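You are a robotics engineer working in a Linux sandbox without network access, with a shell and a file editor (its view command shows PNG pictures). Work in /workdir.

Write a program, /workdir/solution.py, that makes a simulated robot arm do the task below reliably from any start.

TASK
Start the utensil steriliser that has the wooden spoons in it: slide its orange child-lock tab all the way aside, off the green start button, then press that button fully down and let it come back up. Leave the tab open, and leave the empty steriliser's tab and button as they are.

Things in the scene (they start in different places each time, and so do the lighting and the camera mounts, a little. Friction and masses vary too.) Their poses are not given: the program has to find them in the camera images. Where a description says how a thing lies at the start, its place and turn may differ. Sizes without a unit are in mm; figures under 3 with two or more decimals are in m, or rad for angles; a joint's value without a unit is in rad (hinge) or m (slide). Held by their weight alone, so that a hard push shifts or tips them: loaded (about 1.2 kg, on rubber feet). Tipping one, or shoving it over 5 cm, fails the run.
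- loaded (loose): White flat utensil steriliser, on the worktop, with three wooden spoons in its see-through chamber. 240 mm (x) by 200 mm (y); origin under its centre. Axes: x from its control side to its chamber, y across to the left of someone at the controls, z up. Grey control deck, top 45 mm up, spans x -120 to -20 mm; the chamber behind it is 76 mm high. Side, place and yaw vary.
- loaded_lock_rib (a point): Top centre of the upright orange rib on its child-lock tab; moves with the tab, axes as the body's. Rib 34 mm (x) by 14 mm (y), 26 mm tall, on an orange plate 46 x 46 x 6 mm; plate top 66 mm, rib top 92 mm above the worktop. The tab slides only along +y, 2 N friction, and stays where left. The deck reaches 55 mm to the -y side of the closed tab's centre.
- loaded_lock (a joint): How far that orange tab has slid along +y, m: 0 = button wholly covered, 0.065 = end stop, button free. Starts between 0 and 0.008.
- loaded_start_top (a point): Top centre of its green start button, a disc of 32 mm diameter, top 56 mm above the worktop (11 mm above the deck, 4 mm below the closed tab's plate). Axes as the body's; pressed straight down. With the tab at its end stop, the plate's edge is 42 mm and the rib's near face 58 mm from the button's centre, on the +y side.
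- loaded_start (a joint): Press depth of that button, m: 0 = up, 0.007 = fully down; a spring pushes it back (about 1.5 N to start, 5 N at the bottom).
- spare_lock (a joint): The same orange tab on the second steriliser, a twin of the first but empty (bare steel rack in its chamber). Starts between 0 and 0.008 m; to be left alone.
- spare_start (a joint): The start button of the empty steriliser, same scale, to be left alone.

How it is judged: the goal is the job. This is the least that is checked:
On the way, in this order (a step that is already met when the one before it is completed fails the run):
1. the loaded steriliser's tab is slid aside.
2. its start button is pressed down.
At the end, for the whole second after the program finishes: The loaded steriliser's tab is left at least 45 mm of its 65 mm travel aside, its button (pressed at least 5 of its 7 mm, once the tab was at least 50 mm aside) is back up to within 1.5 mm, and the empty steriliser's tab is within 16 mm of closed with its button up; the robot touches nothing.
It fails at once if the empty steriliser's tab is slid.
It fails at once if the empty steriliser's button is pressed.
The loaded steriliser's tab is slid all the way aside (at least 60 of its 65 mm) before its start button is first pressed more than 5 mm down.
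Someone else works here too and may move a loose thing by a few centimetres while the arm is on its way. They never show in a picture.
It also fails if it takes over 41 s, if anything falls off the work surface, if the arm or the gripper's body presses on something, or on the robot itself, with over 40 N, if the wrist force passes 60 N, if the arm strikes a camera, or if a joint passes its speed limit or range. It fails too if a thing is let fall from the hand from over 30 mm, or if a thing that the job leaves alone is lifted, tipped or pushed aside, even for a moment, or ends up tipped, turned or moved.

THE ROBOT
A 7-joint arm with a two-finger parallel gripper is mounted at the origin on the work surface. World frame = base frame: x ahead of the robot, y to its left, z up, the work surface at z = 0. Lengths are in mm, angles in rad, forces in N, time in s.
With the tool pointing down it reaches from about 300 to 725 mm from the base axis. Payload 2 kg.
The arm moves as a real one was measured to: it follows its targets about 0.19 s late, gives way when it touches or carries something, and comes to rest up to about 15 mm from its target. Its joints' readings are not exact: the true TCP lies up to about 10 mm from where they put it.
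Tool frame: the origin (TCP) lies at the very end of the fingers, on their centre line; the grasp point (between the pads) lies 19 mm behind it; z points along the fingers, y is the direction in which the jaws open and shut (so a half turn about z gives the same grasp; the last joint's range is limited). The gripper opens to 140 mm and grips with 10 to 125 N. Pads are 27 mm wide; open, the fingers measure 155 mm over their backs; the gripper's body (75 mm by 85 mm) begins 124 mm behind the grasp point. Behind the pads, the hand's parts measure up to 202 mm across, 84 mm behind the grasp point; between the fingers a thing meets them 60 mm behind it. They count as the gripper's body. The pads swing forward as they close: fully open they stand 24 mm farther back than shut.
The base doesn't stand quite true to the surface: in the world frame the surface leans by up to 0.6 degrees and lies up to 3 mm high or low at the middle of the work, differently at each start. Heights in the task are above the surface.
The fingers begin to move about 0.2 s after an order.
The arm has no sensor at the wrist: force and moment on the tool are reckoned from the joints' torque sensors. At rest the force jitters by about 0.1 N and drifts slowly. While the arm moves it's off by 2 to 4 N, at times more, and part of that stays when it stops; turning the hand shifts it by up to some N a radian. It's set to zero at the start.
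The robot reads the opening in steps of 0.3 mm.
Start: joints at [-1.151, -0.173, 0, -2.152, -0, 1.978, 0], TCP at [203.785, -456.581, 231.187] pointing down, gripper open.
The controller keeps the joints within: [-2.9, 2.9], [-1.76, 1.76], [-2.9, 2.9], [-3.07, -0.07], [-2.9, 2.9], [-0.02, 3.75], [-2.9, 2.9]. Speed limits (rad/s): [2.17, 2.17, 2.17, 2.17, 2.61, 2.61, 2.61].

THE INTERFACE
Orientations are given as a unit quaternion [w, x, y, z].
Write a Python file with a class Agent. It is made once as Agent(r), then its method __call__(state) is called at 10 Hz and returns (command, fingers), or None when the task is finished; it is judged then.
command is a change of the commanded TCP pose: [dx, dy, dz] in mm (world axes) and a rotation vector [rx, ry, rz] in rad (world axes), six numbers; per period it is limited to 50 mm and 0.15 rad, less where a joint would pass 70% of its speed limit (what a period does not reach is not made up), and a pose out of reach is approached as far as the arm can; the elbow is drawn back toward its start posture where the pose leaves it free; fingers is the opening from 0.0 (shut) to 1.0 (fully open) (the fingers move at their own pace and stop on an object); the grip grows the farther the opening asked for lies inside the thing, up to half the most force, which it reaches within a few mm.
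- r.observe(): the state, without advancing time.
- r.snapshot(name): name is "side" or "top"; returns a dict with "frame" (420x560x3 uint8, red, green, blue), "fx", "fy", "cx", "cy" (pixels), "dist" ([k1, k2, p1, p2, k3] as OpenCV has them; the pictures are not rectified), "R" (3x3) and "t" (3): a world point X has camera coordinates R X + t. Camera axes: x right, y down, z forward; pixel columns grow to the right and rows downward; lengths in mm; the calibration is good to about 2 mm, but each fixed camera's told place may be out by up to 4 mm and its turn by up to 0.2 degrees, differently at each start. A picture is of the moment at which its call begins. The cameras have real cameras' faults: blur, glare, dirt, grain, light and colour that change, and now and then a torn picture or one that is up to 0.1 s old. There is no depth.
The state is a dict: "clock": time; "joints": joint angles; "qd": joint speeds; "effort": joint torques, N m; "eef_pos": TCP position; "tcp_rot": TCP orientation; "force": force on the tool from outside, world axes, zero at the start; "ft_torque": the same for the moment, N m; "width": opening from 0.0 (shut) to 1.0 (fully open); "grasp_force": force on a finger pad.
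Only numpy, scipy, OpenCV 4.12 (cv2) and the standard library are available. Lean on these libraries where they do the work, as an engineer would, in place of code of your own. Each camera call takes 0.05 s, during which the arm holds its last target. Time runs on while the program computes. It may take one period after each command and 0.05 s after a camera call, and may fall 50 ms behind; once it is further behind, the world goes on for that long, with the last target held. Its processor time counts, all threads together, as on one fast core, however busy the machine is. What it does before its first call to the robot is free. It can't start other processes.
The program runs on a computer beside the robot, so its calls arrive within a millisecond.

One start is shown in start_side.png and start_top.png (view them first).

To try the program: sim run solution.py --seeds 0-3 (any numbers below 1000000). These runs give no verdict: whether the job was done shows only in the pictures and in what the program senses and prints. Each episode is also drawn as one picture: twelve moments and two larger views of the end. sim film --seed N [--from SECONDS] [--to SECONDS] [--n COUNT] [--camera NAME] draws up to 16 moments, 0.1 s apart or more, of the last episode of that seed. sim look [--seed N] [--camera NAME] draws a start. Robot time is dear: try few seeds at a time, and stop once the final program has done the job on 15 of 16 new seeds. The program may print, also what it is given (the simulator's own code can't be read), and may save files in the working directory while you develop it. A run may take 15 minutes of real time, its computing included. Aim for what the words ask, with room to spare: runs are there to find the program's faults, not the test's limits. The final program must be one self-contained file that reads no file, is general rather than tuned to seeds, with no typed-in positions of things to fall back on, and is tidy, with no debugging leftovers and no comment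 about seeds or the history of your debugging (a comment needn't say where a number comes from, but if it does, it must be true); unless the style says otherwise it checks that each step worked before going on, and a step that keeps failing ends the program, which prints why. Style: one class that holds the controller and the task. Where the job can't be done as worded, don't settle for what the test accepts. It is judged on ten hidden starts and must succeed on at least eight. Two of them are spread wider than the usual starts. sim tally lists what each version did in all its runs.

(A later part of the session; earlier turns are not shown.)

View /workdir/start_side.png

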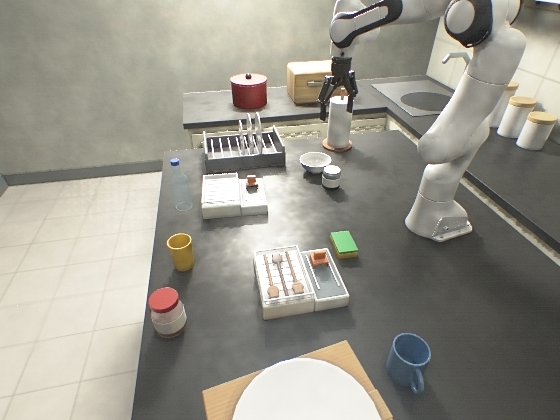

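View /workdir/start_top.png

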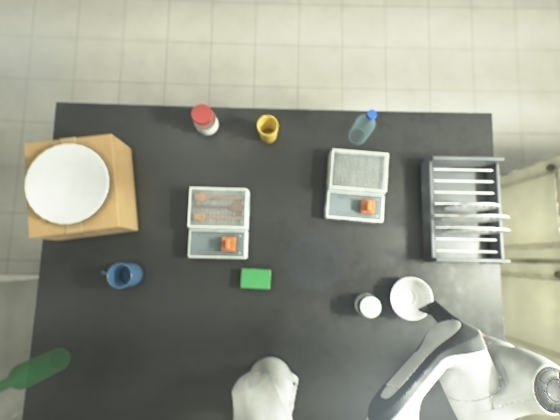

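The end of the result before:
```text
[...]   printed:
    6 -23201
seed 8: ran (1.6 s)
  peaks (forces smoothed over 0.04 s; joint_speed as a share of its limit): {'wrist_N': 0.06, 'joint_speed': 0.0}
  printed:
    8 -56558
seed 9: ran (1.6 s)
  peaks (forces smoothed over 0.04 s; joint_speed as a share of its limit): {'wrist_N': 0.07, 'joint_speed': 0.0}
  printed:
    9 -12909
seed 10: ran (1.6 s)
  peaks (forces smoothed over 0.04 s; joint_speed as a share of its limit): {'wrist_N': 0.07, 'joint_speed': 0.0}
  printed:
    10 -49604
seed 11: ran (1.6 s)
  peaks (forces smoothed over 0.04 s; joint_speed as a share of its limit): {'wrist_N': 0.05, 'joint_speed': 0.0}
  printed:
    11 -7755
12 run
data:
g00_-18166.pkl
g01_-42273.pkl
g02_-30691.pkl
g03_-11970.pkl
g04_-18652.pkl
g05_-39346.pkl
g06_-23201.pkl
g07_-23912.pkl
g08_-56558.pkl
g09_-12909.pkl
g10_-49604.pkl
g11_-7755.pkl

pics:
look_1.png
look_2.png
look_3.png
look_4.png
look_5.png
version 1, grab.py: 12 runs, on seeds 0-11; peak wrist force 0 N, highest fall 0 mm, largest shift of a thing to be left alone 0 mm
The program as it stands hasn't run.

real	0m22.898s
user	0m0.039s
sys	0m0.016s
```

```bash
cd /workdir; cat > m.py <<'E'
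import pickle,glob,cv2,numpy as np
D=[pickle.load(open(f,'rb')) for f in sorted(glob.glob('data/g*.pkl'))]
for c in ('top','side'):
    im=np.vstack([np.hstack([D[i*3+j][c][0]['frame'] for j in range(3)]) for i in range(4)])
    cv2.imwrite(f'pics/m_{c}.png',im[...,::-1])
for d in D:
    print([np.round(-d[c][0]['R'].T@d[c][0]['t']) for c in ('top','side')], d['top'][0]['fx'])
E
python3 m.py
```

View /workdir/pics/m_top.png

View /workdir/pics/m_side.png

```text
[array([ 400.,  -23., 1237.]), array([690., 868., 790.])] 347.6375
[array([ 396.,  -12., 1241.]), array([712., 859., 831.])] 347.6375
[array([ 404.,  -37., 1216.]), array([718., 844., 796.])] 347.6375
[array([ 398.,  -20., 1238.]), array([724., 863., 801.])] 347.6375
[array([ 398.,  -31., 1243.]), array([737., 837., 818.])] 347.6375
[array([ 435.,  -38., 1231.]), array([725., 847., 803.])] 347.6375
[array([ 382.,  -39., 1220.]), array([697., 837., 816.])] 347.6375
[array([ 399.,  -20., 1226.]), array([701., 854., 813.])] 347.6375
[array([ 423.,  -10., 1232.]), array([735., 852., 825.])] 347.6375
[array([ 405.,  -17., 1240.]), array([737., 867., 806.])] 347.6375
[array([ 433.,  -31., 1247.]), array([739., 863., 828.])] 347.6375
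[array([ 391.,  -24., 1243.]), array([721., 849., 824.])] 347.6375
```

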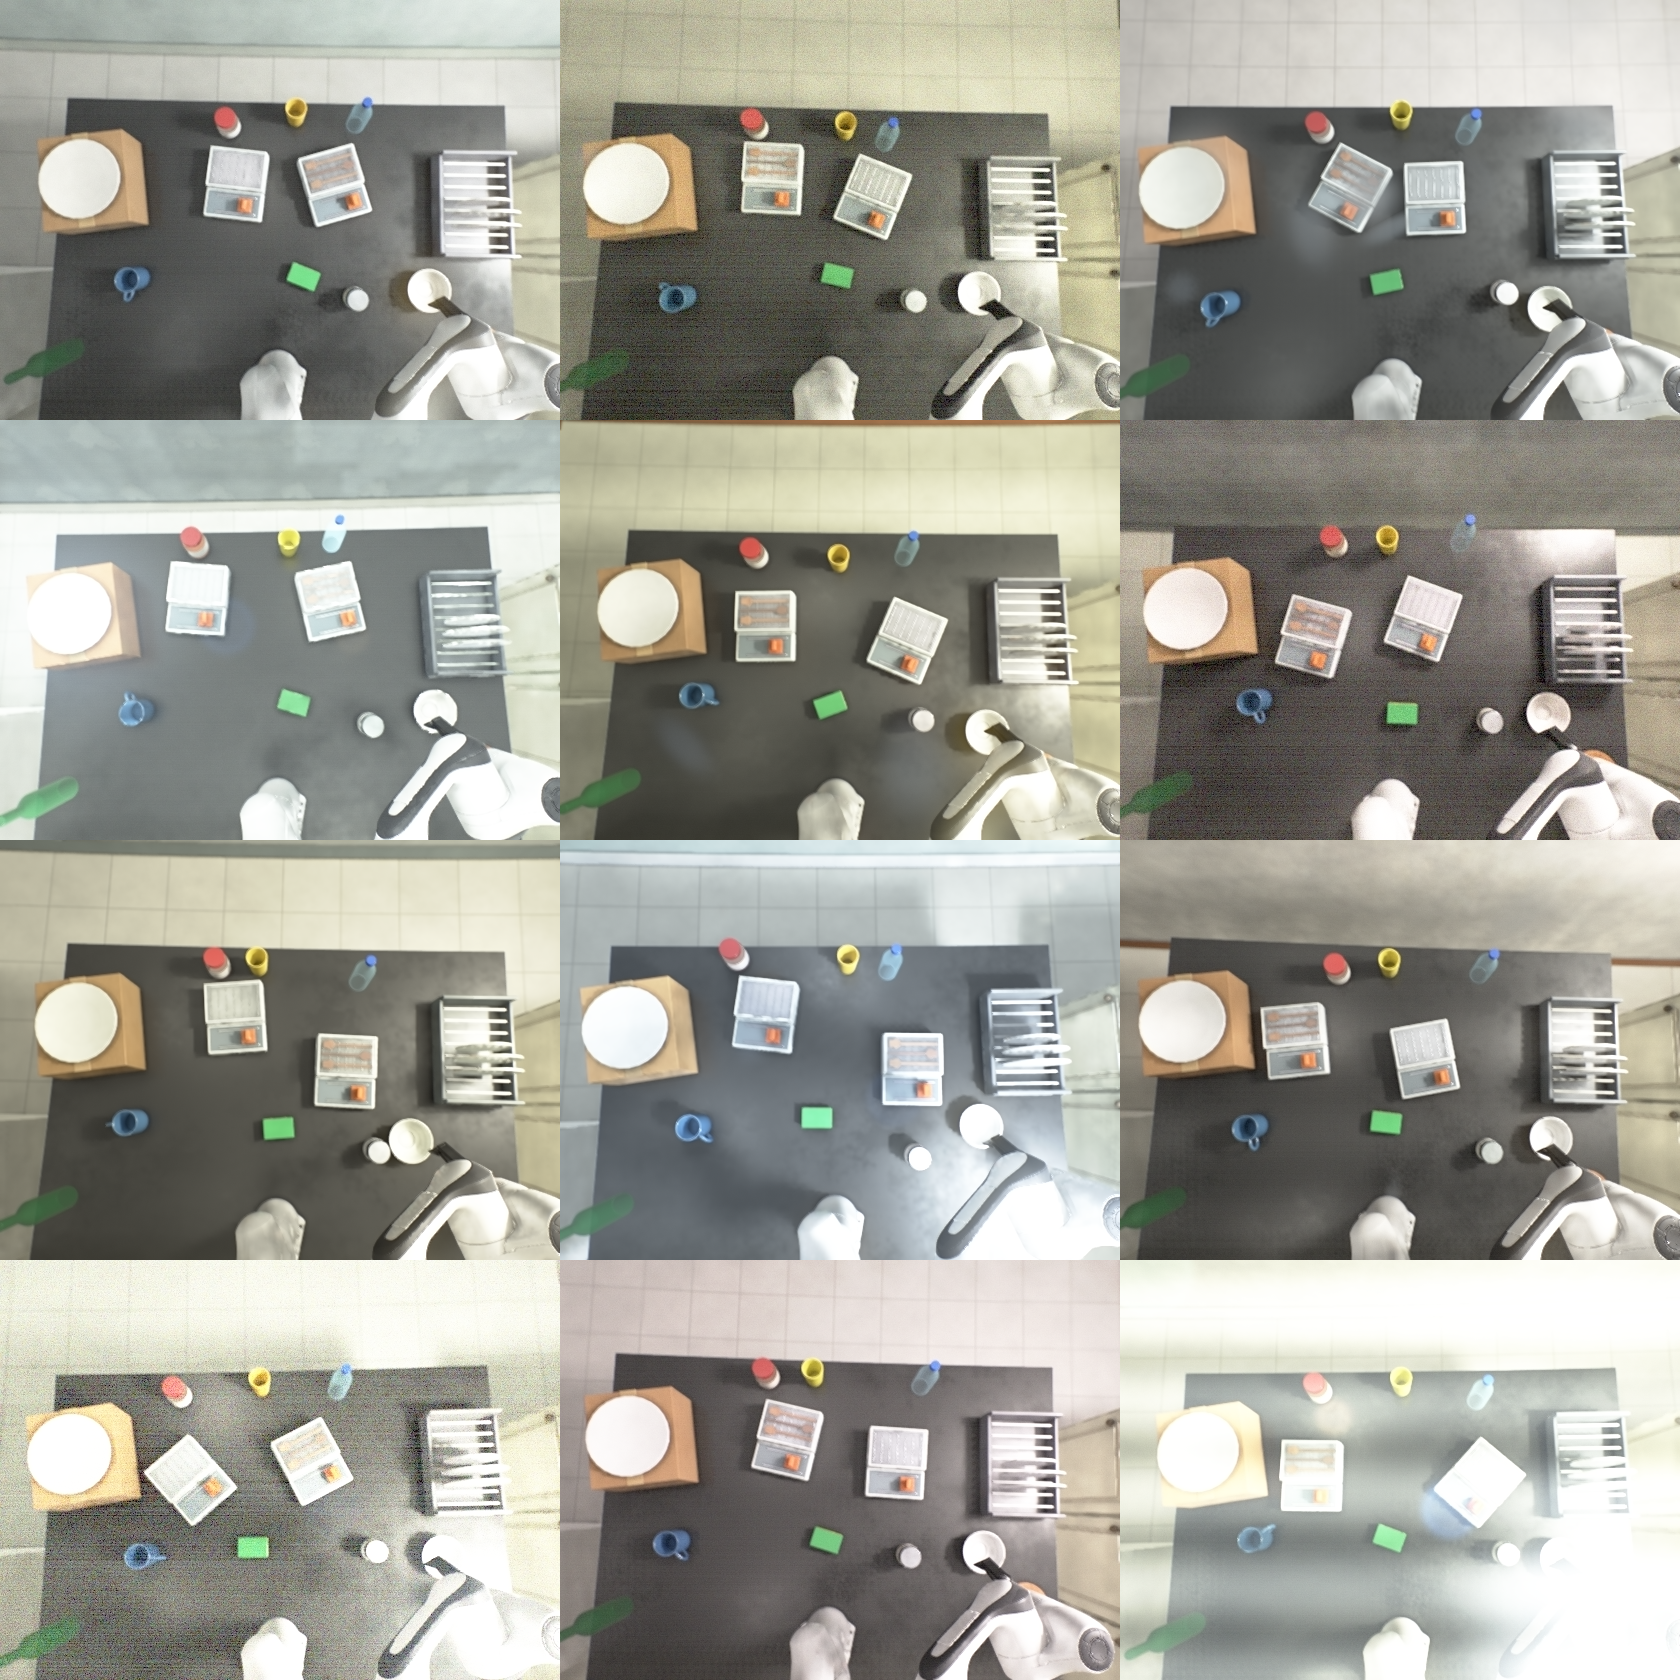

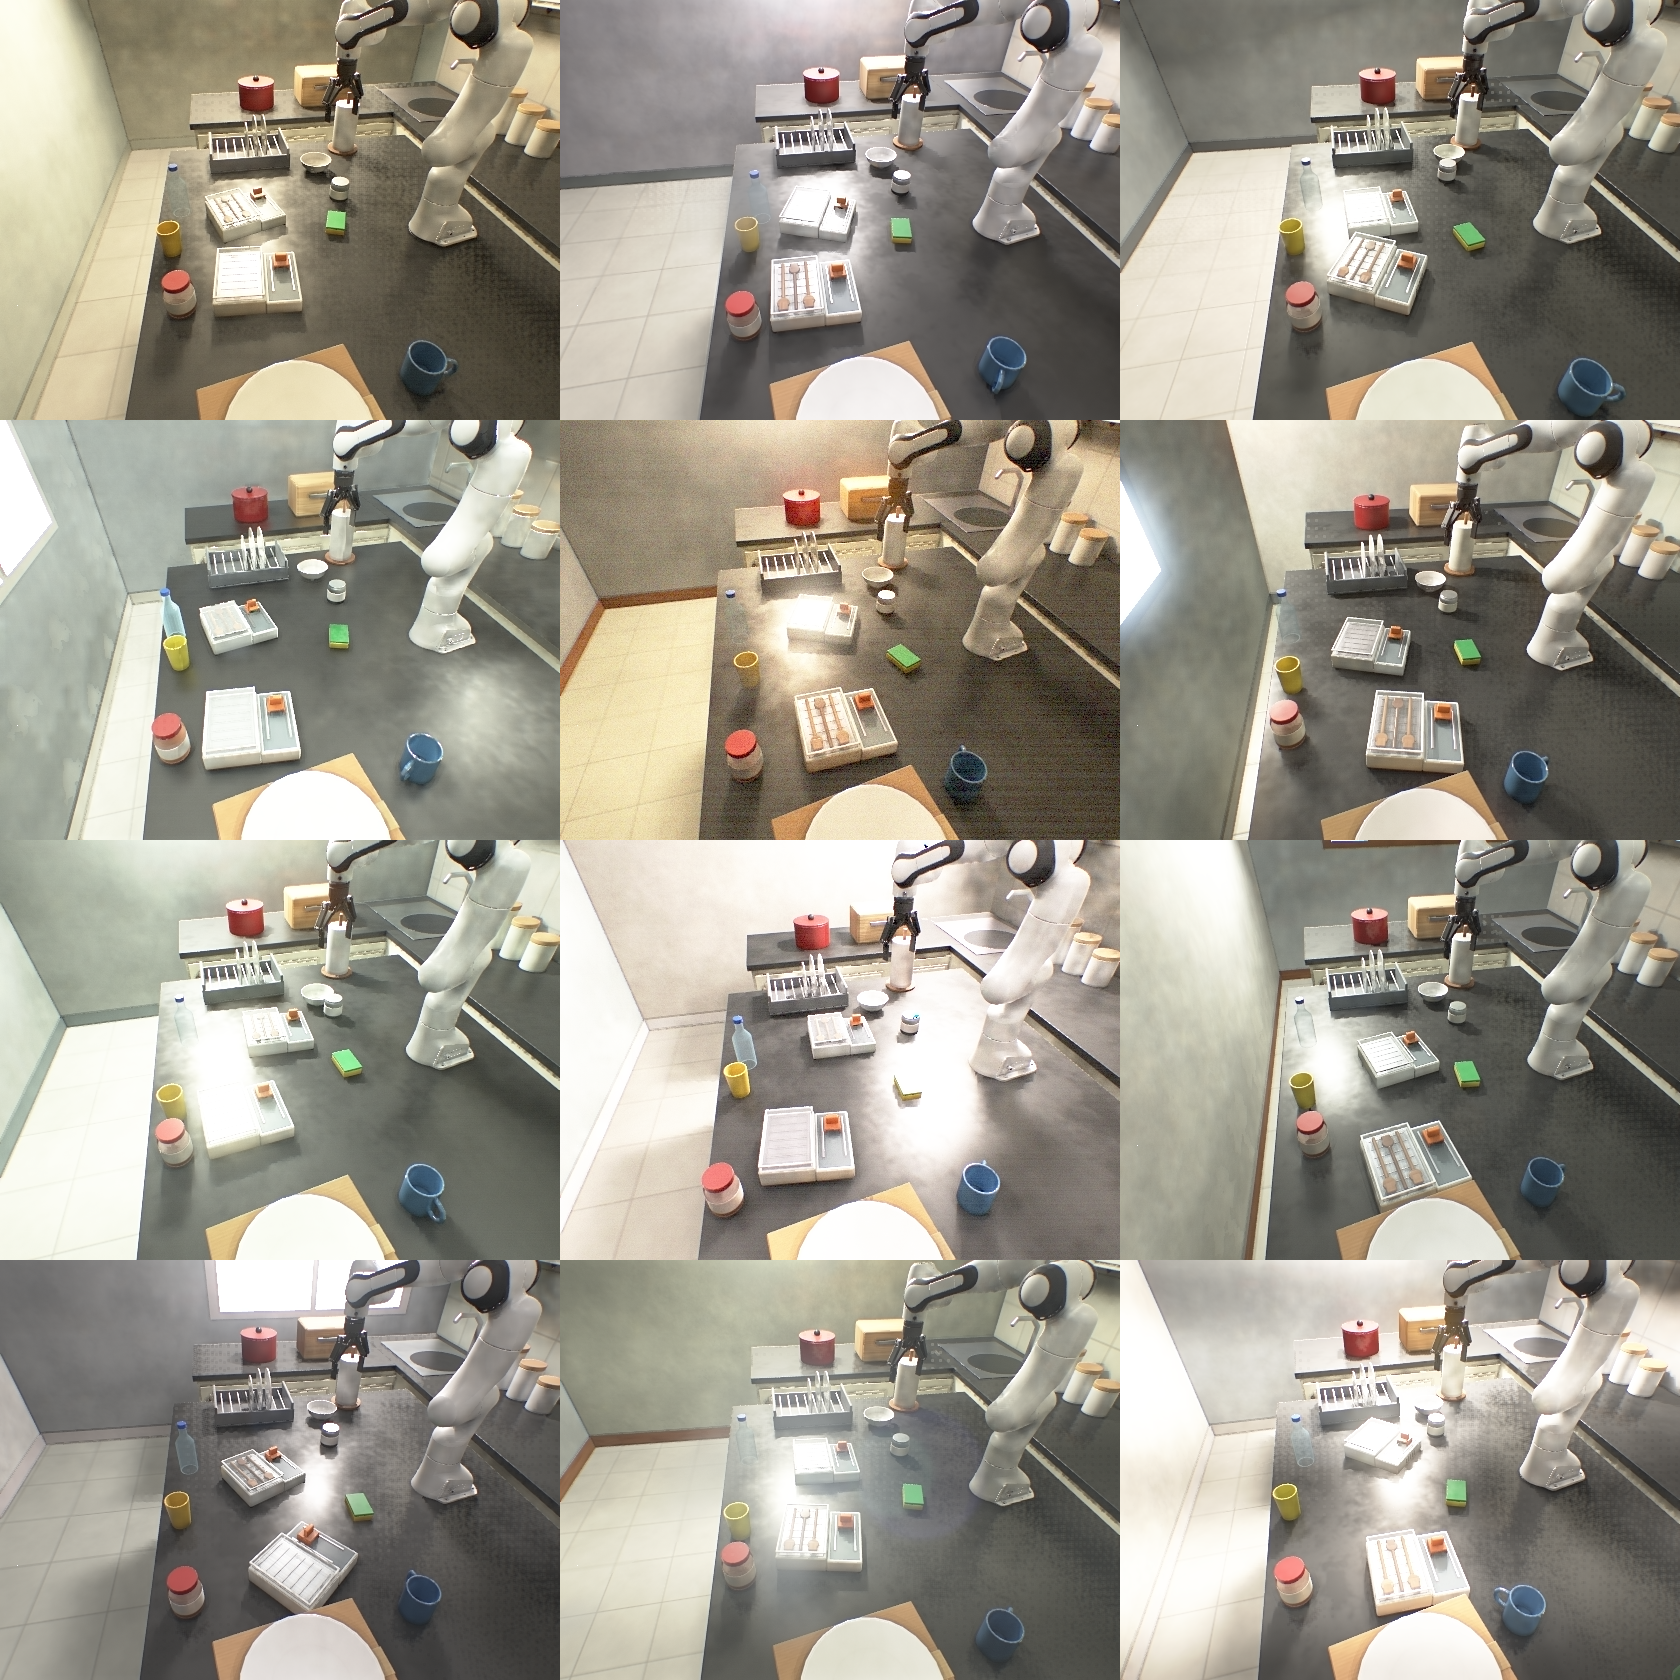

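```bash
cd /workdir; cat > m2.py <<'E'
import pickle,glob,cv2,numpy as np
D=[pickle.load(open(f,'rb')) for f in sorted(glob.glob('data/g*.pkl'))]
def crop(i,c,x,y,w=120,h=100,k=7):
    f=np.mean([s['frame'] for s in D[i][c]],0).astype(np.uint8)
    return cv2.resize(f[y:y+h,x:x+w],None,fx=k,fy=k,interpolation=cv2.INTER_CUBIC)
im=np.vstack([np.hstack([crop(0,'top',275,135),crop(0,'top',180,135)]),np.hstack([crop(5,'side',235,260),crop(9,'side',243,255)])])
cv2.imwrite('pics/z.png',im[...,::-1])
im=np.vstack([np.hstack([D[i][c][j]['frame'] for j in range(3)]) for i,c in ((11,'top'),(9,'top'),(3,'top'))])
cv2.imwrite('pics/z2.png',im[...,::-1])
E
python3 m2.py
```

View /workdir/pics/z.png

View /workdir/pics/z2.png

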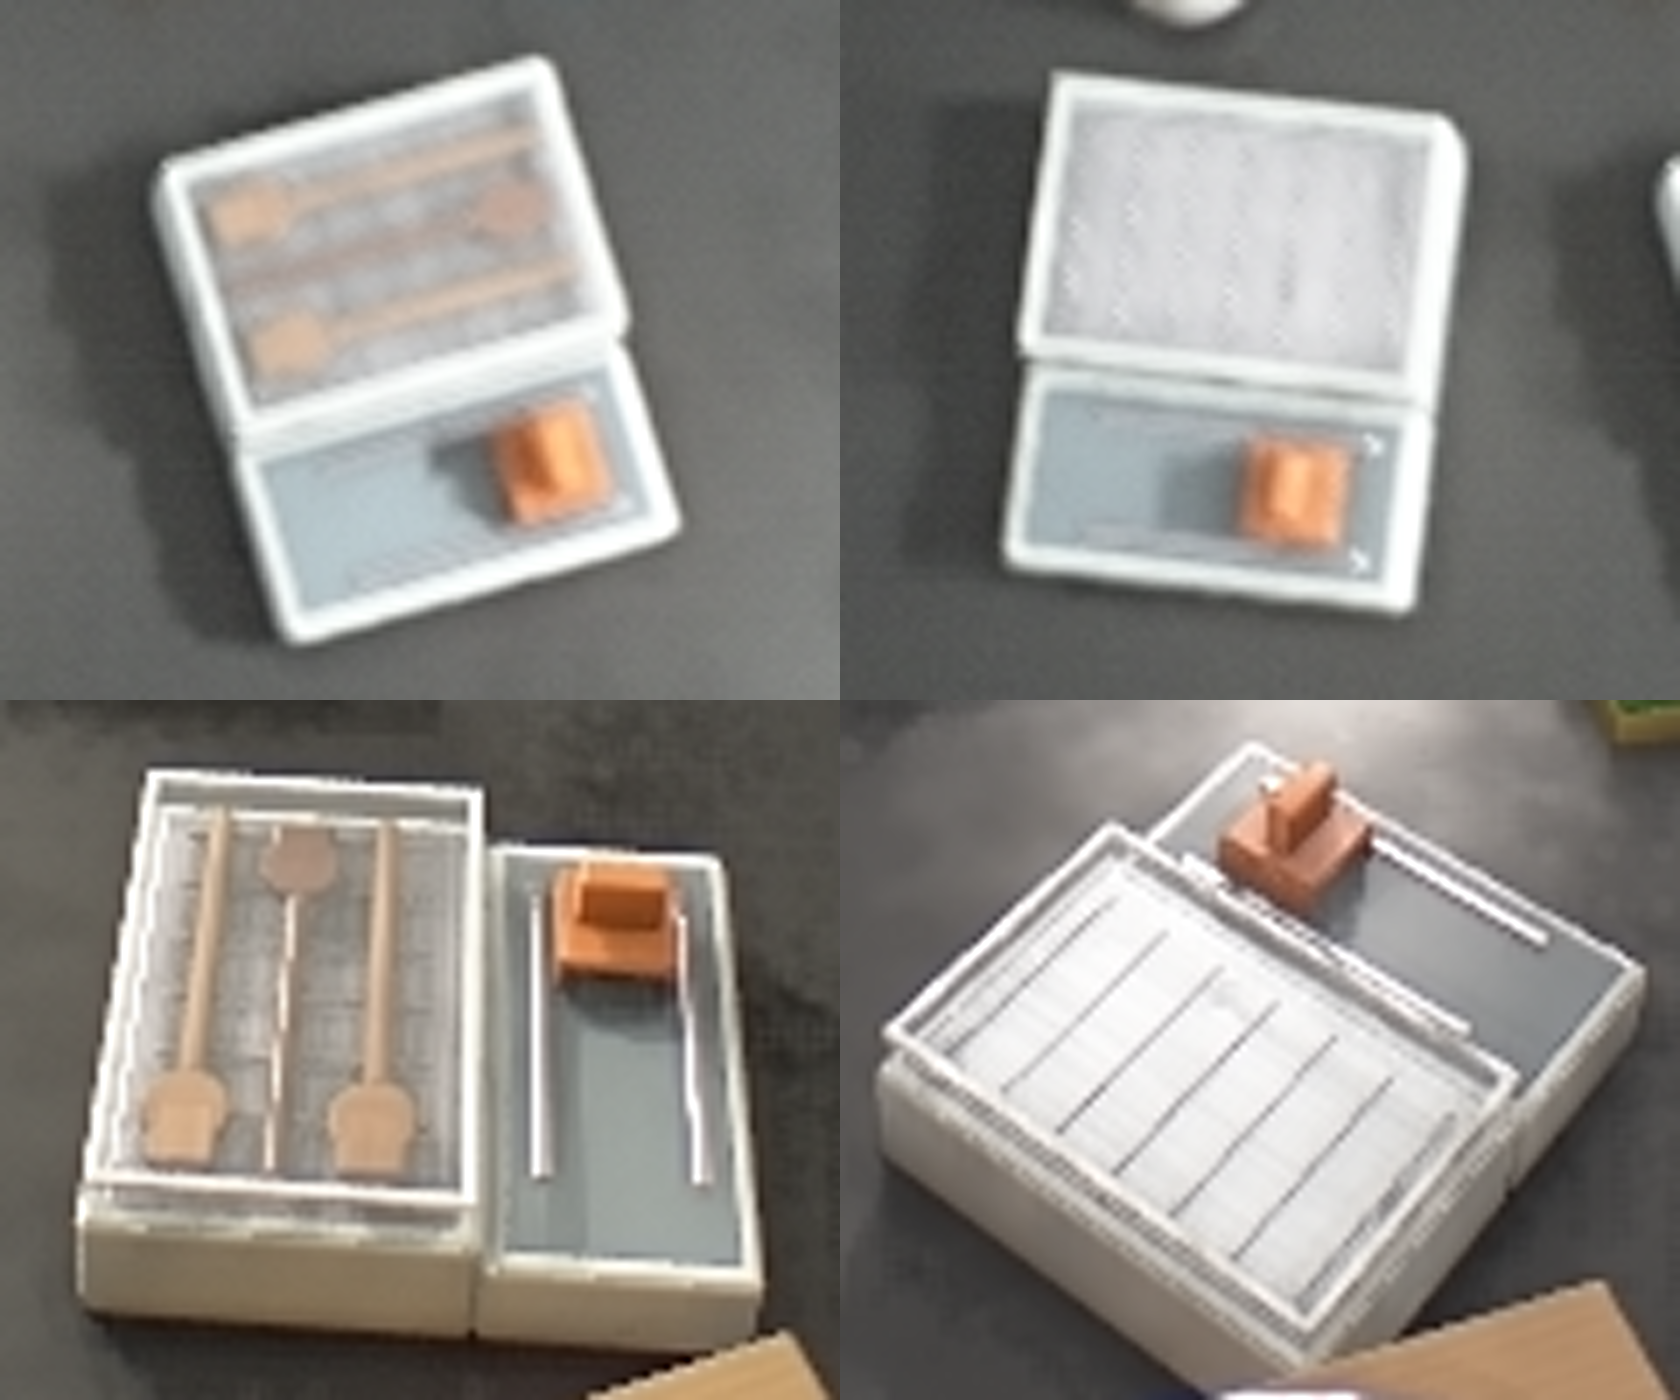

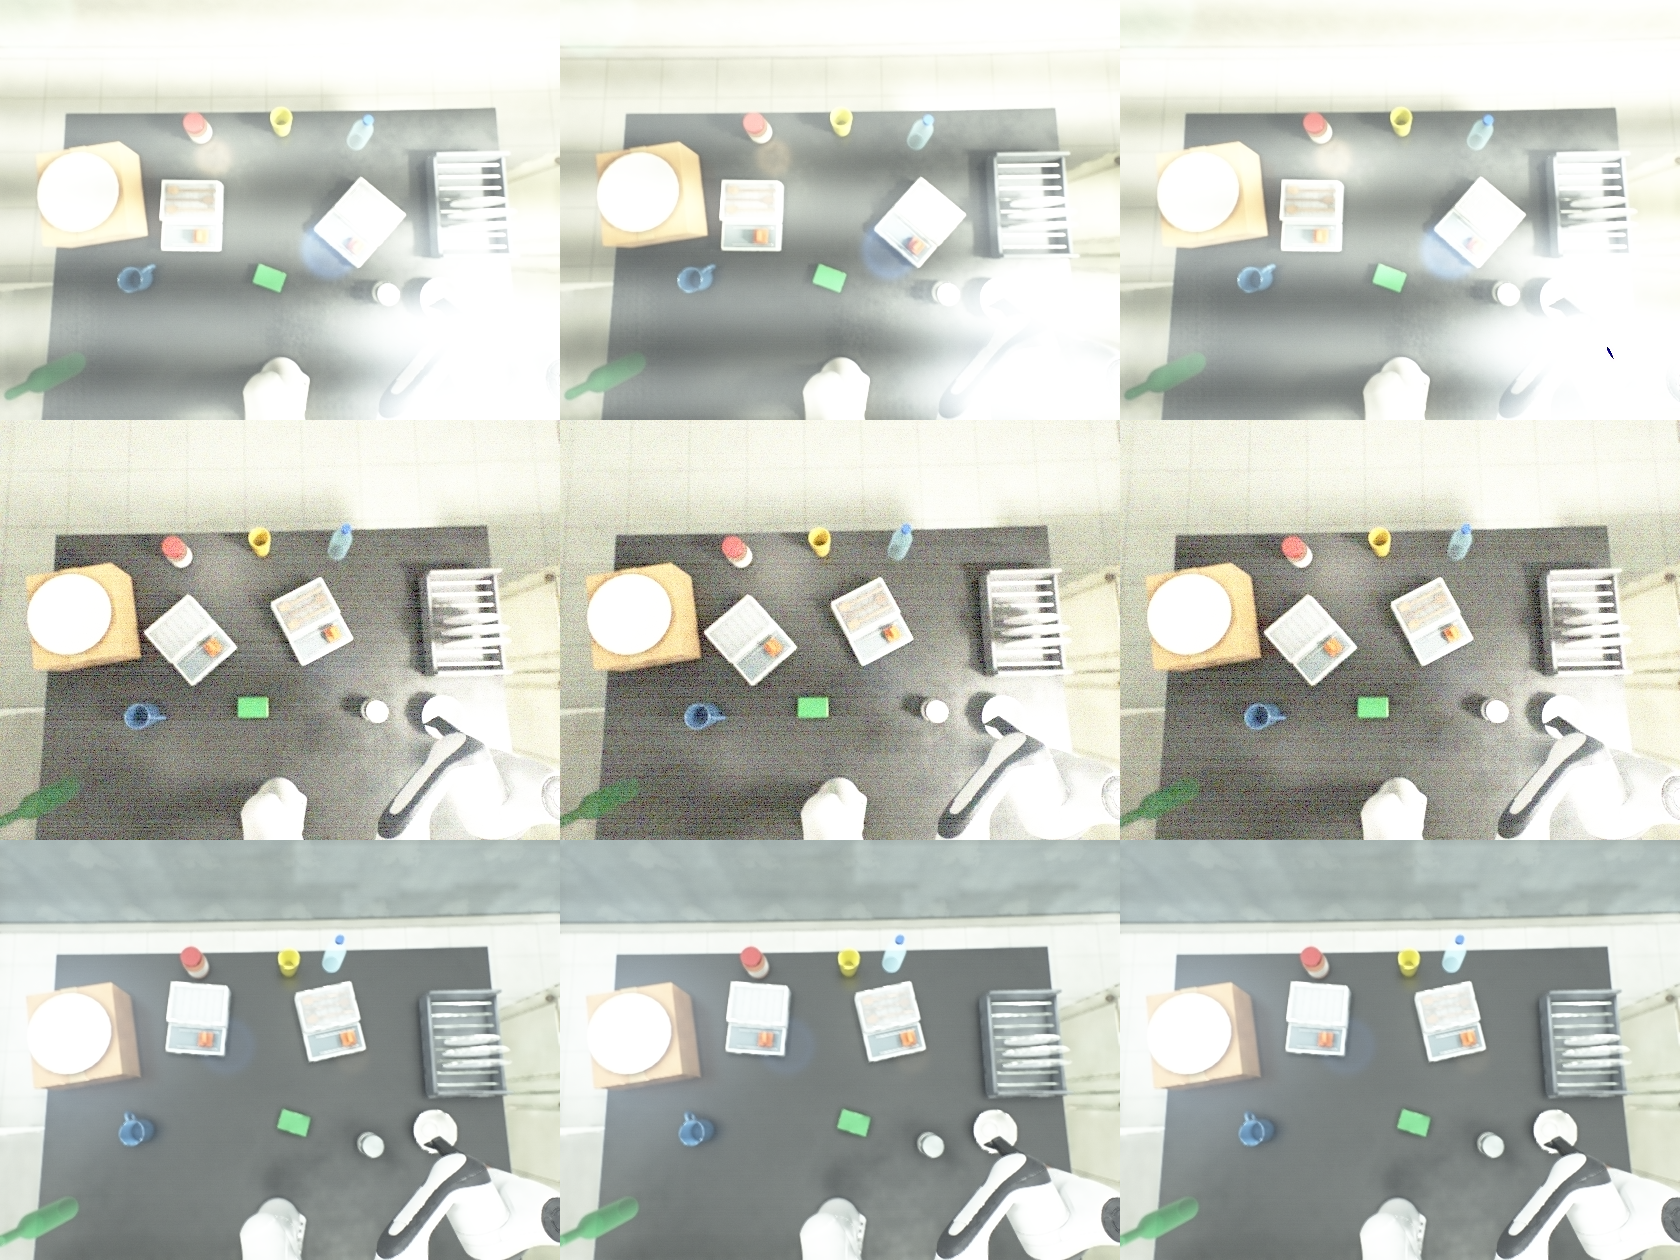

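```bash
cd /workdir; cat > p0.py <<'E'
import pickle,glob,cv2,numpy as np,time
D=[pickle.load(open(f,'rb')) for f in sorted(glob.glob('data/g*.pkl'))]
def proj(c,P):
    q=P@c['R'].T+c['t']; u=q[...,:2]/q[...,2:]
    r2=(u**2).sum(-1,keepdims=True);k=c['dist']
    u=u*(1+k[0]*r2+k[1]*r2**2+k[4]*r2**3)
    return (u*[c['fx'],c['fy']]+[c['cx'],c['cy']]).astype(np.float32)
def toW(p,P):
    c,s=np.cos(p[2]),np.sin(p[2]);return P@np.array([[c,s,0],[-s,c,0],[0,0,1]])+[p[0],p[1],0]
def samp(im,uv): return cv2.remap(im,uv,None,cv2.INTER_LINEAR,borderMode=cv2.BORDER_REPLICATE)
def grid(xs,ys,z):
    X,Y=np.meshgrid(xs,ys,indexing='ij');return np.dstack([X,Y,np.full(X.shape,z)]).astype(float)
def coarse(c,im):
    xs=np.arange(100,1000,5.);ys=np.arange(-750,750,5.)
    pl=samp(im,proj(c,grid(xs,ys,60)))
    L=pl.mean(2);O=np.clip(pl[...,0]-pl[...,2],0,None)
    t=np.arange(-170,171,5.);G=grid(t,t,0)
    best=None;S=[]
    yaws=np.radians(np.arange(-180,180,6))
    for a in yaws:
        B=toW([0,0,-a],G);x,y=B[...,0],B[...,1]
        T=((abs(x)<122)&(abs(y)<102)).astype(np.float32)
        T[(abs(x+70)<42)&(abs(y)<92)]=.5
        T[(abs(x-50)<60)&(abs(y)<90)]=.8
        M=((abs(x)<145)&(abs(y)<125))
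        TO=((abs(x+70)<25)&(abs(y+41)<25)).astype(np.float32)
        MO=((abs(x+70)<50)&(abs(y)<100))
        s=cv2.matchTemplate(L,T,cv2.TM_CCOEFF_NORMED,mask=M.astype(np.float32))+cv2.matchTemplate(O+np.random.rand(*O.shape).astype('f4')*5,TO,cv2.TM_CCOEFF_NORMED,mask=MO.astype(np.float32))
        S.append(s)
    S=np.nan_to_num(np.array(S));out=[]
    for _ in range(3):
        k,i,j=np.unravel_index(S.argmax(),S.shape);out.append((np.array([xs[i+34],ys[j+34],yaws[k]]),S[k,i,j]))
        S[:,max(0,i-36):i+37,max(0,j-36):j+37]=-1
    return out
if __name__=='__main__':
  R=[]
  for d in D:
    im=np.mean([s['frame'] for s in d['top']],0).astype('f4')
    t=time.process_time();o=coarse(d['top'][0],im);print([(np.round(p*[1,1,57.3]).tolist(),round(float(s),2)) for p,s in o],round(time.process_time()-t,2))
    R.append([p for p,s in o[:2]])
  pickle.dump(R,open('data/coarse.pk','wb'))
E
python3 p0.py
```

```text
[([635.0, 155.0, -6.0], 1.8), ([640.0, -185.0, 18.0], 1.72), ([325.0, -435.0, -54.0], 0.78)] 1.13
[([620.0, -140.0, -24.0], 1.75), ([675.0, 210.0, 0.0], 1.69), ([565.0, 575.0, -66.0], 0.75)] 1.01
[([610.0, -140.0, 0.0], 1.8), ([650.0, 145.0, -30.0], 1.64), ([280.0, -480.0, -96.0], 0.84)] 1.09
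[([680.0, 270.0, -6.0], 1.77), ([665.0, -190.0, 12.0], 1.77), ([560.0, 575.0, -66.0], 0.73)] 1.04
[([540.0, -230.0, -24.0], 1.78), ([585.0, 255.0, 0.0], 1.67), ([780.0, -35.0, -180.0], 0.78)] 1.14
[([615.0, -105.0, -18.0], 1.76), ([550.0, 270.0, -12.0], 1.65), ([560.0, 575.0, -66.0], 0.76)] 1.14
[([675.0, 155.0, 6.0], 1.79), ([500.0, -220.0, 0.0], 1.7), ([275.0, -395.0, 54.0], 0.79)] 1.13
[([685.0, 235.0, -6.0], 1.75), ([490.0, -270.0, -6.0], 1.67), ([560.0, 575.0, -66.0], 0.77)] 1.14
[([535.0, -120.0, 12.0], 1.8), ([585.0, 320.0, 6.0], 1.68), ([770.0, 215.0, 138.0], 0.74)] 1.18
[([605.0, -130.0, 24.0], 1.75), ([550.0, 290.0, 42.0], 1.74), ([560.0, 575.0, -72.0], 0.79)] 1.21
[([575.0, -220.0, -6.0], 1.75), ([645.0, 160.0, -12.0], 1.75), ([565.0, 575.0, -66.0], 0.74)] 1.24
[([520.0, -275.0, -42.0], 1.69), ([550.0, 305.0, 0.0], 1.62), ([545.0, 575.0, -72.0], 0.9)] 1.28
```

```bash
cd /workdir; cat > p1.py <<'E'
from p0 import *
from scipy.optimize import minimize
R=pickle.load(open('data/coarse.pk','rb'))
def box(x0,x1,y0,y1,z0,z1): return np.array([[x0,y0,z0],[x1,y1,z1]],float)
BOX=[box(-120,-20,-100,100,2,45),box(-20,120,-100,100,2,76),box(-93,-47,-64,-18,60,66),box(-87,-53,-48,-34,66,92)]
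def draw(c,im,p,k=7,sz=60):
    uv=proj(c,toW(p,np.array([[0,0,40.]])))[0].astype(int)
    o=cv2.resize(cv2.getRectSubPix(im,(2*sz+1,2*sz+1),(float(uv[0]),float(uv[1]))),None,fx=k,fy=k,interpolation=cv2.INTER_CUBIC).clip(0,255).astype(np.uint8)
    for b in BOX+[box(-112,-28,-92,92,45,45)]:
        V=np.array([[b[i,0],b[j,1],b[l,2]] for i in (0,1) for j in (0,1) for l in (0,1)])
        q=((proj(c,toW(p,V))-uv+sz+.5)*k-.5).round().astype(int)
        for a in range(8):
            for m in (1,2,4):
                if not a&m: cv2.line(o,tuple(map(int,q[a])),tuple(map(int,q[a|m])),(0,0,255),1)
    return o
if __name__=='__main__':
  rows=[]
  for i,j in ((5,1),(8,0)):
    d=D[i];row=[]
    for cam in ('top','side'):
        im=np.mean([s['frame'] for s in d[cam]],0).astype('f4')
        row.append(draw(d[cam][0],im,R[i][j]))
    rows.append(np.hstack(row))
  cv2.imwrite('pics/z.png',np.vstack(rows)[...,::-1])
E
python3 p1.py
```

View /workdir/pics/z.png

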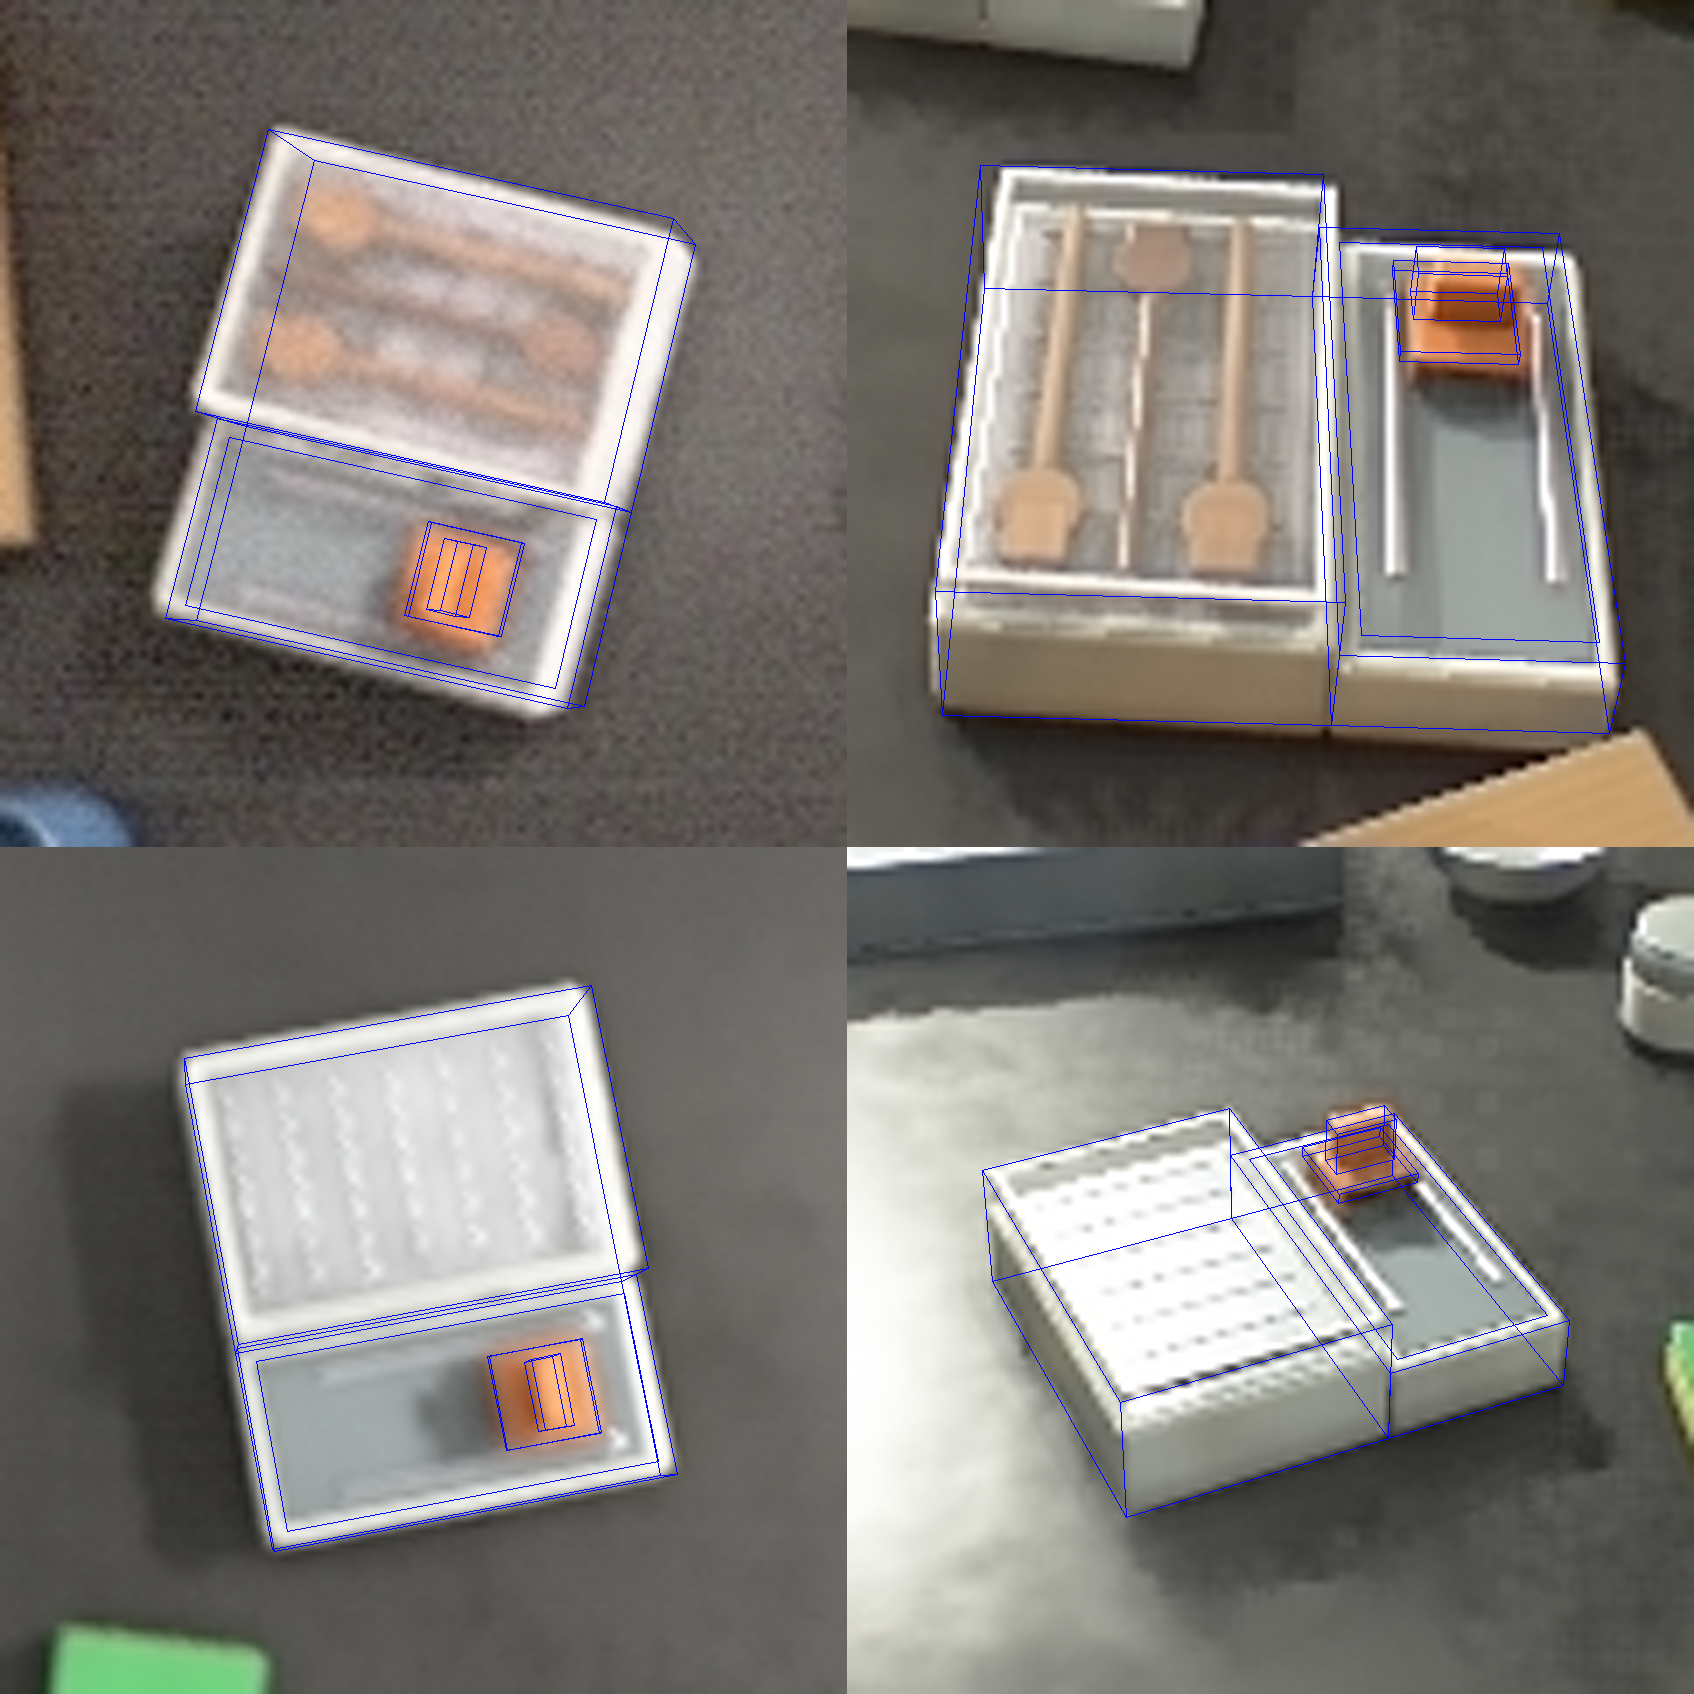

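```bash
cd /workdir; cat > p2.py <<'E'
from p1 import *
BODY=[box(-119,-20,-99,99,3,44),box(-20,119,-99,99,3,54),box(-18,117,-97,97,54,76)]
PANEL=box(-113,-27,-93,93,45,45)
def tab(s): return [box(-93,-47,-68+s,-22+s,57,66),box(-87,-53,-52+s,-38+s,66,92)]
def hits(eye,P,boxes,far=.995):
    d=P-eye;out=np.zeros(len(P),bool)
    for b in boxes:
        t=(b[:,None,:]-eye)/d
        a,e=t.min(0).max(1),t.max(0).min(1)
        out|=(a<e)&(a<far)
    return out
def outline(eye,boxes,step):
    """points on the silhouette of the union, and outward offsets"""
    P,N=[],[]
    for b in boxes:
        for ax in range(3):
            u,v=(ax+1)%3,(ax+2)%3
            for i in (0,1):
                for j in (0,1):
                    fu=(eye[u]-b[i,u])*(2*i-1)>0;fv=(eye[v]-b[j,v])*(2*j-1)>0
                    if fu==fv: continue
                    t=np.arange(b[0,ax]+step/2,b[1,ax],step)
                    p=np.zeros((len(t),3));p[:,ax]=t;p[:,u]=b[i,u];p[:,v]=b[j,v]
                    n=np.cross(np.eye(3)[ax],p-eye);n/=np.linalg.norm(n,axis=1,keepdims=True)
                    n*=np.sign(((p-b.mean(0))*n).sum(1,keepdims=True))
                    P.append(p);N.append(n)
    P,N=np.vstack(P),np.vstack(N)
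    k=~hits(eye,P+2*N,boxes,np.inf)
    return P[k],N[k]
def toB(p,P):
    return toW([0,0,-p[2]],P-[p[0],p[1],0])
def edges(c,p,s):
    eye=toB(p,-c['R'].T@c['t'])
    P,N=outline(eye,BODY,6);k=~hits(eye,P,tab(s));P,N=P[k],N[k]
    Q,M=outline(eye,[PANEL],6);k=~hits(eye,Q+3*M,tab(s)+BODY[1:]);Q,M=Q[k],-M[k]
    T,U=outline(eye,tab(s),3);k=~hits(eye,T,BODY[1:2]);T,U=T[k],U[k]
    return (np.vstack([P,Q]),np.vstack([N,M])),(T,U)
def chans(im):
    im=cv2.GaussianBlur(im,(0,0),.7)
    return im.mean(2),im[...,0]-im[...,2]
def score(c,ch,E,poses,sc):
    P,N=E;poses=np.atleast_2d(poses)
    co,si=np.cos(poses[:,2:3]),np.sin(poses[:,2:3])
    def at(P): return samp(ch,proj(c,np.dstack([co*P[:,0]-si*P[:,1]+poses[:,:1],si*P[:,0]+co*P[:,1]+poses[:,1:2],0*co+P[:,2]])))
    g=at(P-3*N)-at(P+3*N)
    return (np.sign(g)*np.log1p(abs(g)/sc)).mean(1)
def refine(c,im,p,s=4):
    L,O=chans(im)
    for span in (12,4,1.5):
        E,T=edges(c,p,s)
        g=np.linspace(-span,span,9);C=p+np.stack(np.meshgrid(g,g,g/150),-1).reshape(-1,3)
        sc=score(c,L,E,C,15);p=C[sc.argmax()]
    ss=np.arange(-10,75,.5)
    C=np.c_[toW(p,np.c_[0*ss,ss-s,0*ss])[:,:2],0*ss+p[2]]
    st=score(c,O,T,C,15)
    g=np.arange(-6,6.1,.5);dx,dy=[a.ravel() for a in np.meshgrid(g,g+ss[st.argmax()]-s)]
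    C=np.c_[toW(p,np.c_[dx,dy,0*dx])[:,:2],0*dx+p[2]]
    s2=score(c,O,T,C,15)
    return p,sc.max(),ss[st.argmax()],st.max(),dx[s2.argmax()]
if __name__=='__main__':
  acc={'top':[],'side':[]}
  for d,r in zip(D,R):
    for p in r:
      o={};w={}
      for cam in ('top','side'):
        im=np.mean([s['frame'] for s in d[cam]],0).astype('f4');c=d[cam][0]
        t=time.process_time();o[cam]=refine(c,im,o['top'][0] if o else p);t=time.process_time()-t
        a=samp(im,proj(c,toW(o[cam][0],grid(np.arange(-150,150,.5),np.arange(-130,130,.5),45))));acc[cam].append(a)
        a=samp(im,proj(c,toW(o[cam][0],grid(np.arange(0,100,3),np.arange(-80,80,3),55))))
        w[cam]=(a[...,0]-a[...,2]).mean(),(a[...,0]-a[...,2]).std()
      print(np.round(o['top'][0]*[1,1,57.3],1),np.round((o['side'][0]-o['top'][0])*[1,1,57.3],1),np.round(o['top'][1:],1),np.round(o['side'][1:],1),np.round(w['top']+w['side']),round(t,2))
  im=np.hstack([np.mean(acc[c],0) for c in acc]).astype(np.uint8)
  cv2.imwrite('pics/z.png',im[...,::-1])
E
python3 p2.py
```

View /workdir/pics/z.png

```text
[637.  158.   -5.1] [-1.6  1.4 -0.2] [ 1.5  3.5  1.2 -3. ] [ 1.2  7.5  1.1 -1. ] [-3.  1.  4.  5.] 0.17
[ 640.6 -183.6   16.6] [-14.  -13.2   2.8] [ 1.5  1.5  1.2 -3. ] [  0.4 -10.    0.2  -6. ] [17. 12. 20. 13.] 0.12
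[ 619.  -138.4  -21.3] [ 6.4 -3.   0.8] [ 1.5  4.5  1.3 -2. ] [ 0.6 17.   0.3 -6. ] [15.  1.  0.  0.] 0.16
[678.6 212.6  -1.5] [-2.   0.6 -0.1] [ 1.6  4.5  1.2 -3.5] [ 1.3 10.5  1.2 -1. ] [34. 14. 19. 17.] 0.19
[ 609.6 -143.4    1.5] [-5.  -2.   0.4] [ 1.5  6.5  1.3 -2. ] [ 0.6 12.5  1.   0. ] [-8.  1.  0.  1.] 0.15
[648.4 144.6 -27.9] [-8.  -3.  -0.5] [ 1.3  7.5  1.  -3. ] [ 1.   7.5  1.3 -2.5] [ 7. 13. 20. 16.] 0.23
[684.6 272.4  -4.9] [ 3.  -5.  -0.8] [ 1.3  6.   1.1 -4. ] [ 1.6  5.5  1.4 -1. ] [-3.  0.  2.  1.] 0.16
[ 665.4 -191.    10.9] [ 4.4 -7.   0. ] [ 1.4  0.   1.2 -4. ] [ 1.5 -2.   1.1 -1.5] [ 3.  5. 11.  5.] 0.13
[ 542.  -232.6  -22.9] [ -1.4 -12.    0.2] [ 1.5  8.   1.3 -2. ] [ 0.5 22.   0.4 -6. ] [10.  1.  0.  1.] 0.12
[587.4 259.6   1.8] [-3.4 -5.4 -0.6] [ 1.5  5.   1.2 -4. ] [ 1.4  3.   1.4 -0.5] [32. 14. 55. 21.] 0.13
[ 614.  -103.6  -19.9] [-2.   0.4  0.1] [ 1.5  1.   1.3 -3. ] [ 1.3 -1.   1.1 -2. ] [ 9.  1. 12.  1.] 0.13
[551.  273.  -14.5] [-0.6  1.  -0.9] [ 1.5  1.5  1.3 -3. ] [ 1.6  0.   1.4 -2.5] [33. 15. 30. 16.] 0.16
[679.  158.6   5.8] [-1.4 -1.2 -0.4] [ 1.5  2.5  1.2 -3.5] [ 0.8 10.5  1.  -0.5] [16.  1.  0.  0.] 0.16
[ 502.  -223.    -2.1] [-0.4 -0.8 -0.1] [ 1.4  4.   1.2 -2. ] [ 0.7 16.5  0.8  1.5] [32. 11.  7.  5.] 0.11
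[687.6 233.6  -6.7] [-2.   1.4 -0.1] [ 1.6  5.   1.3 -4.5] [ 1.5  5.   1.5 -1.5] [-23.   3.   8.   1.] 0.15
[ 490.6 -269.    -1.7] [4.  5.  0.1] [ 1.3 11.   1.2 -2. ] [ 1.  24.   1.1  1.5] [-4. 11. 12.  4.] 0.11
[ 538.  -118.    11.9] [-3.  -4.6 -0.1] [ 1.5  1.5  1.2 -2.5] [0.8 4.  1.  0. ] [-0.  0.  0.  1.] 0.14
[586.4 324.4   7.9] [-2.4 -1.6 -0.9] [ 1.5  4.   1.3 -2.5] [ 1.3  3.5  1.4 -1. ] [18. 13. 17. 15.] 0.11
[ 603.6 -130.4   25.8] [1.8 7.6 1.4] [1.1 5.5 1.1 0. ] [0.6 9.5 1.  1. ] [23.  9. 16.  9.] 0.12
[552.  289.   40.5] [-3.6  6.6  0.5] [ 1.4  5.   1.2 -3.5] [1.  5.  1.1 2.5] [5. 2. 2. 2.] 0.14
[ 577.  -221.    -2.7] [-1.4  0.2  0.1] [ 1.4  7.   1.2 -2. ] [0.5 8.  0.5 0. ] [-1.  0.  0.  0.] 0.15
[646.6 160.6 -11.6] [-4.   2.6  0.1] [ 1.5  8.5  1.3 -2.5] [ 0.7  9.5  0.9 -1. ] [22. 16.  9.  9.] 0.17
[ 523.8 -276.4  -42.4] [ 16.4 -14.4   3.4] [ 0.8  3.5  0.5 -3. ] [  0.5 -10.    0.2  -4. ] [0. 0. 0. 0.] 0.12
[ 5.514e+02  3.054e+02 -5.000e-01] [ 9.4  1.6 -1.4] [ 1.   7.   0.8 -4. ] [1.3 6.5 1.4 0.5] [15.  9. 21. 17.] 0.15
```

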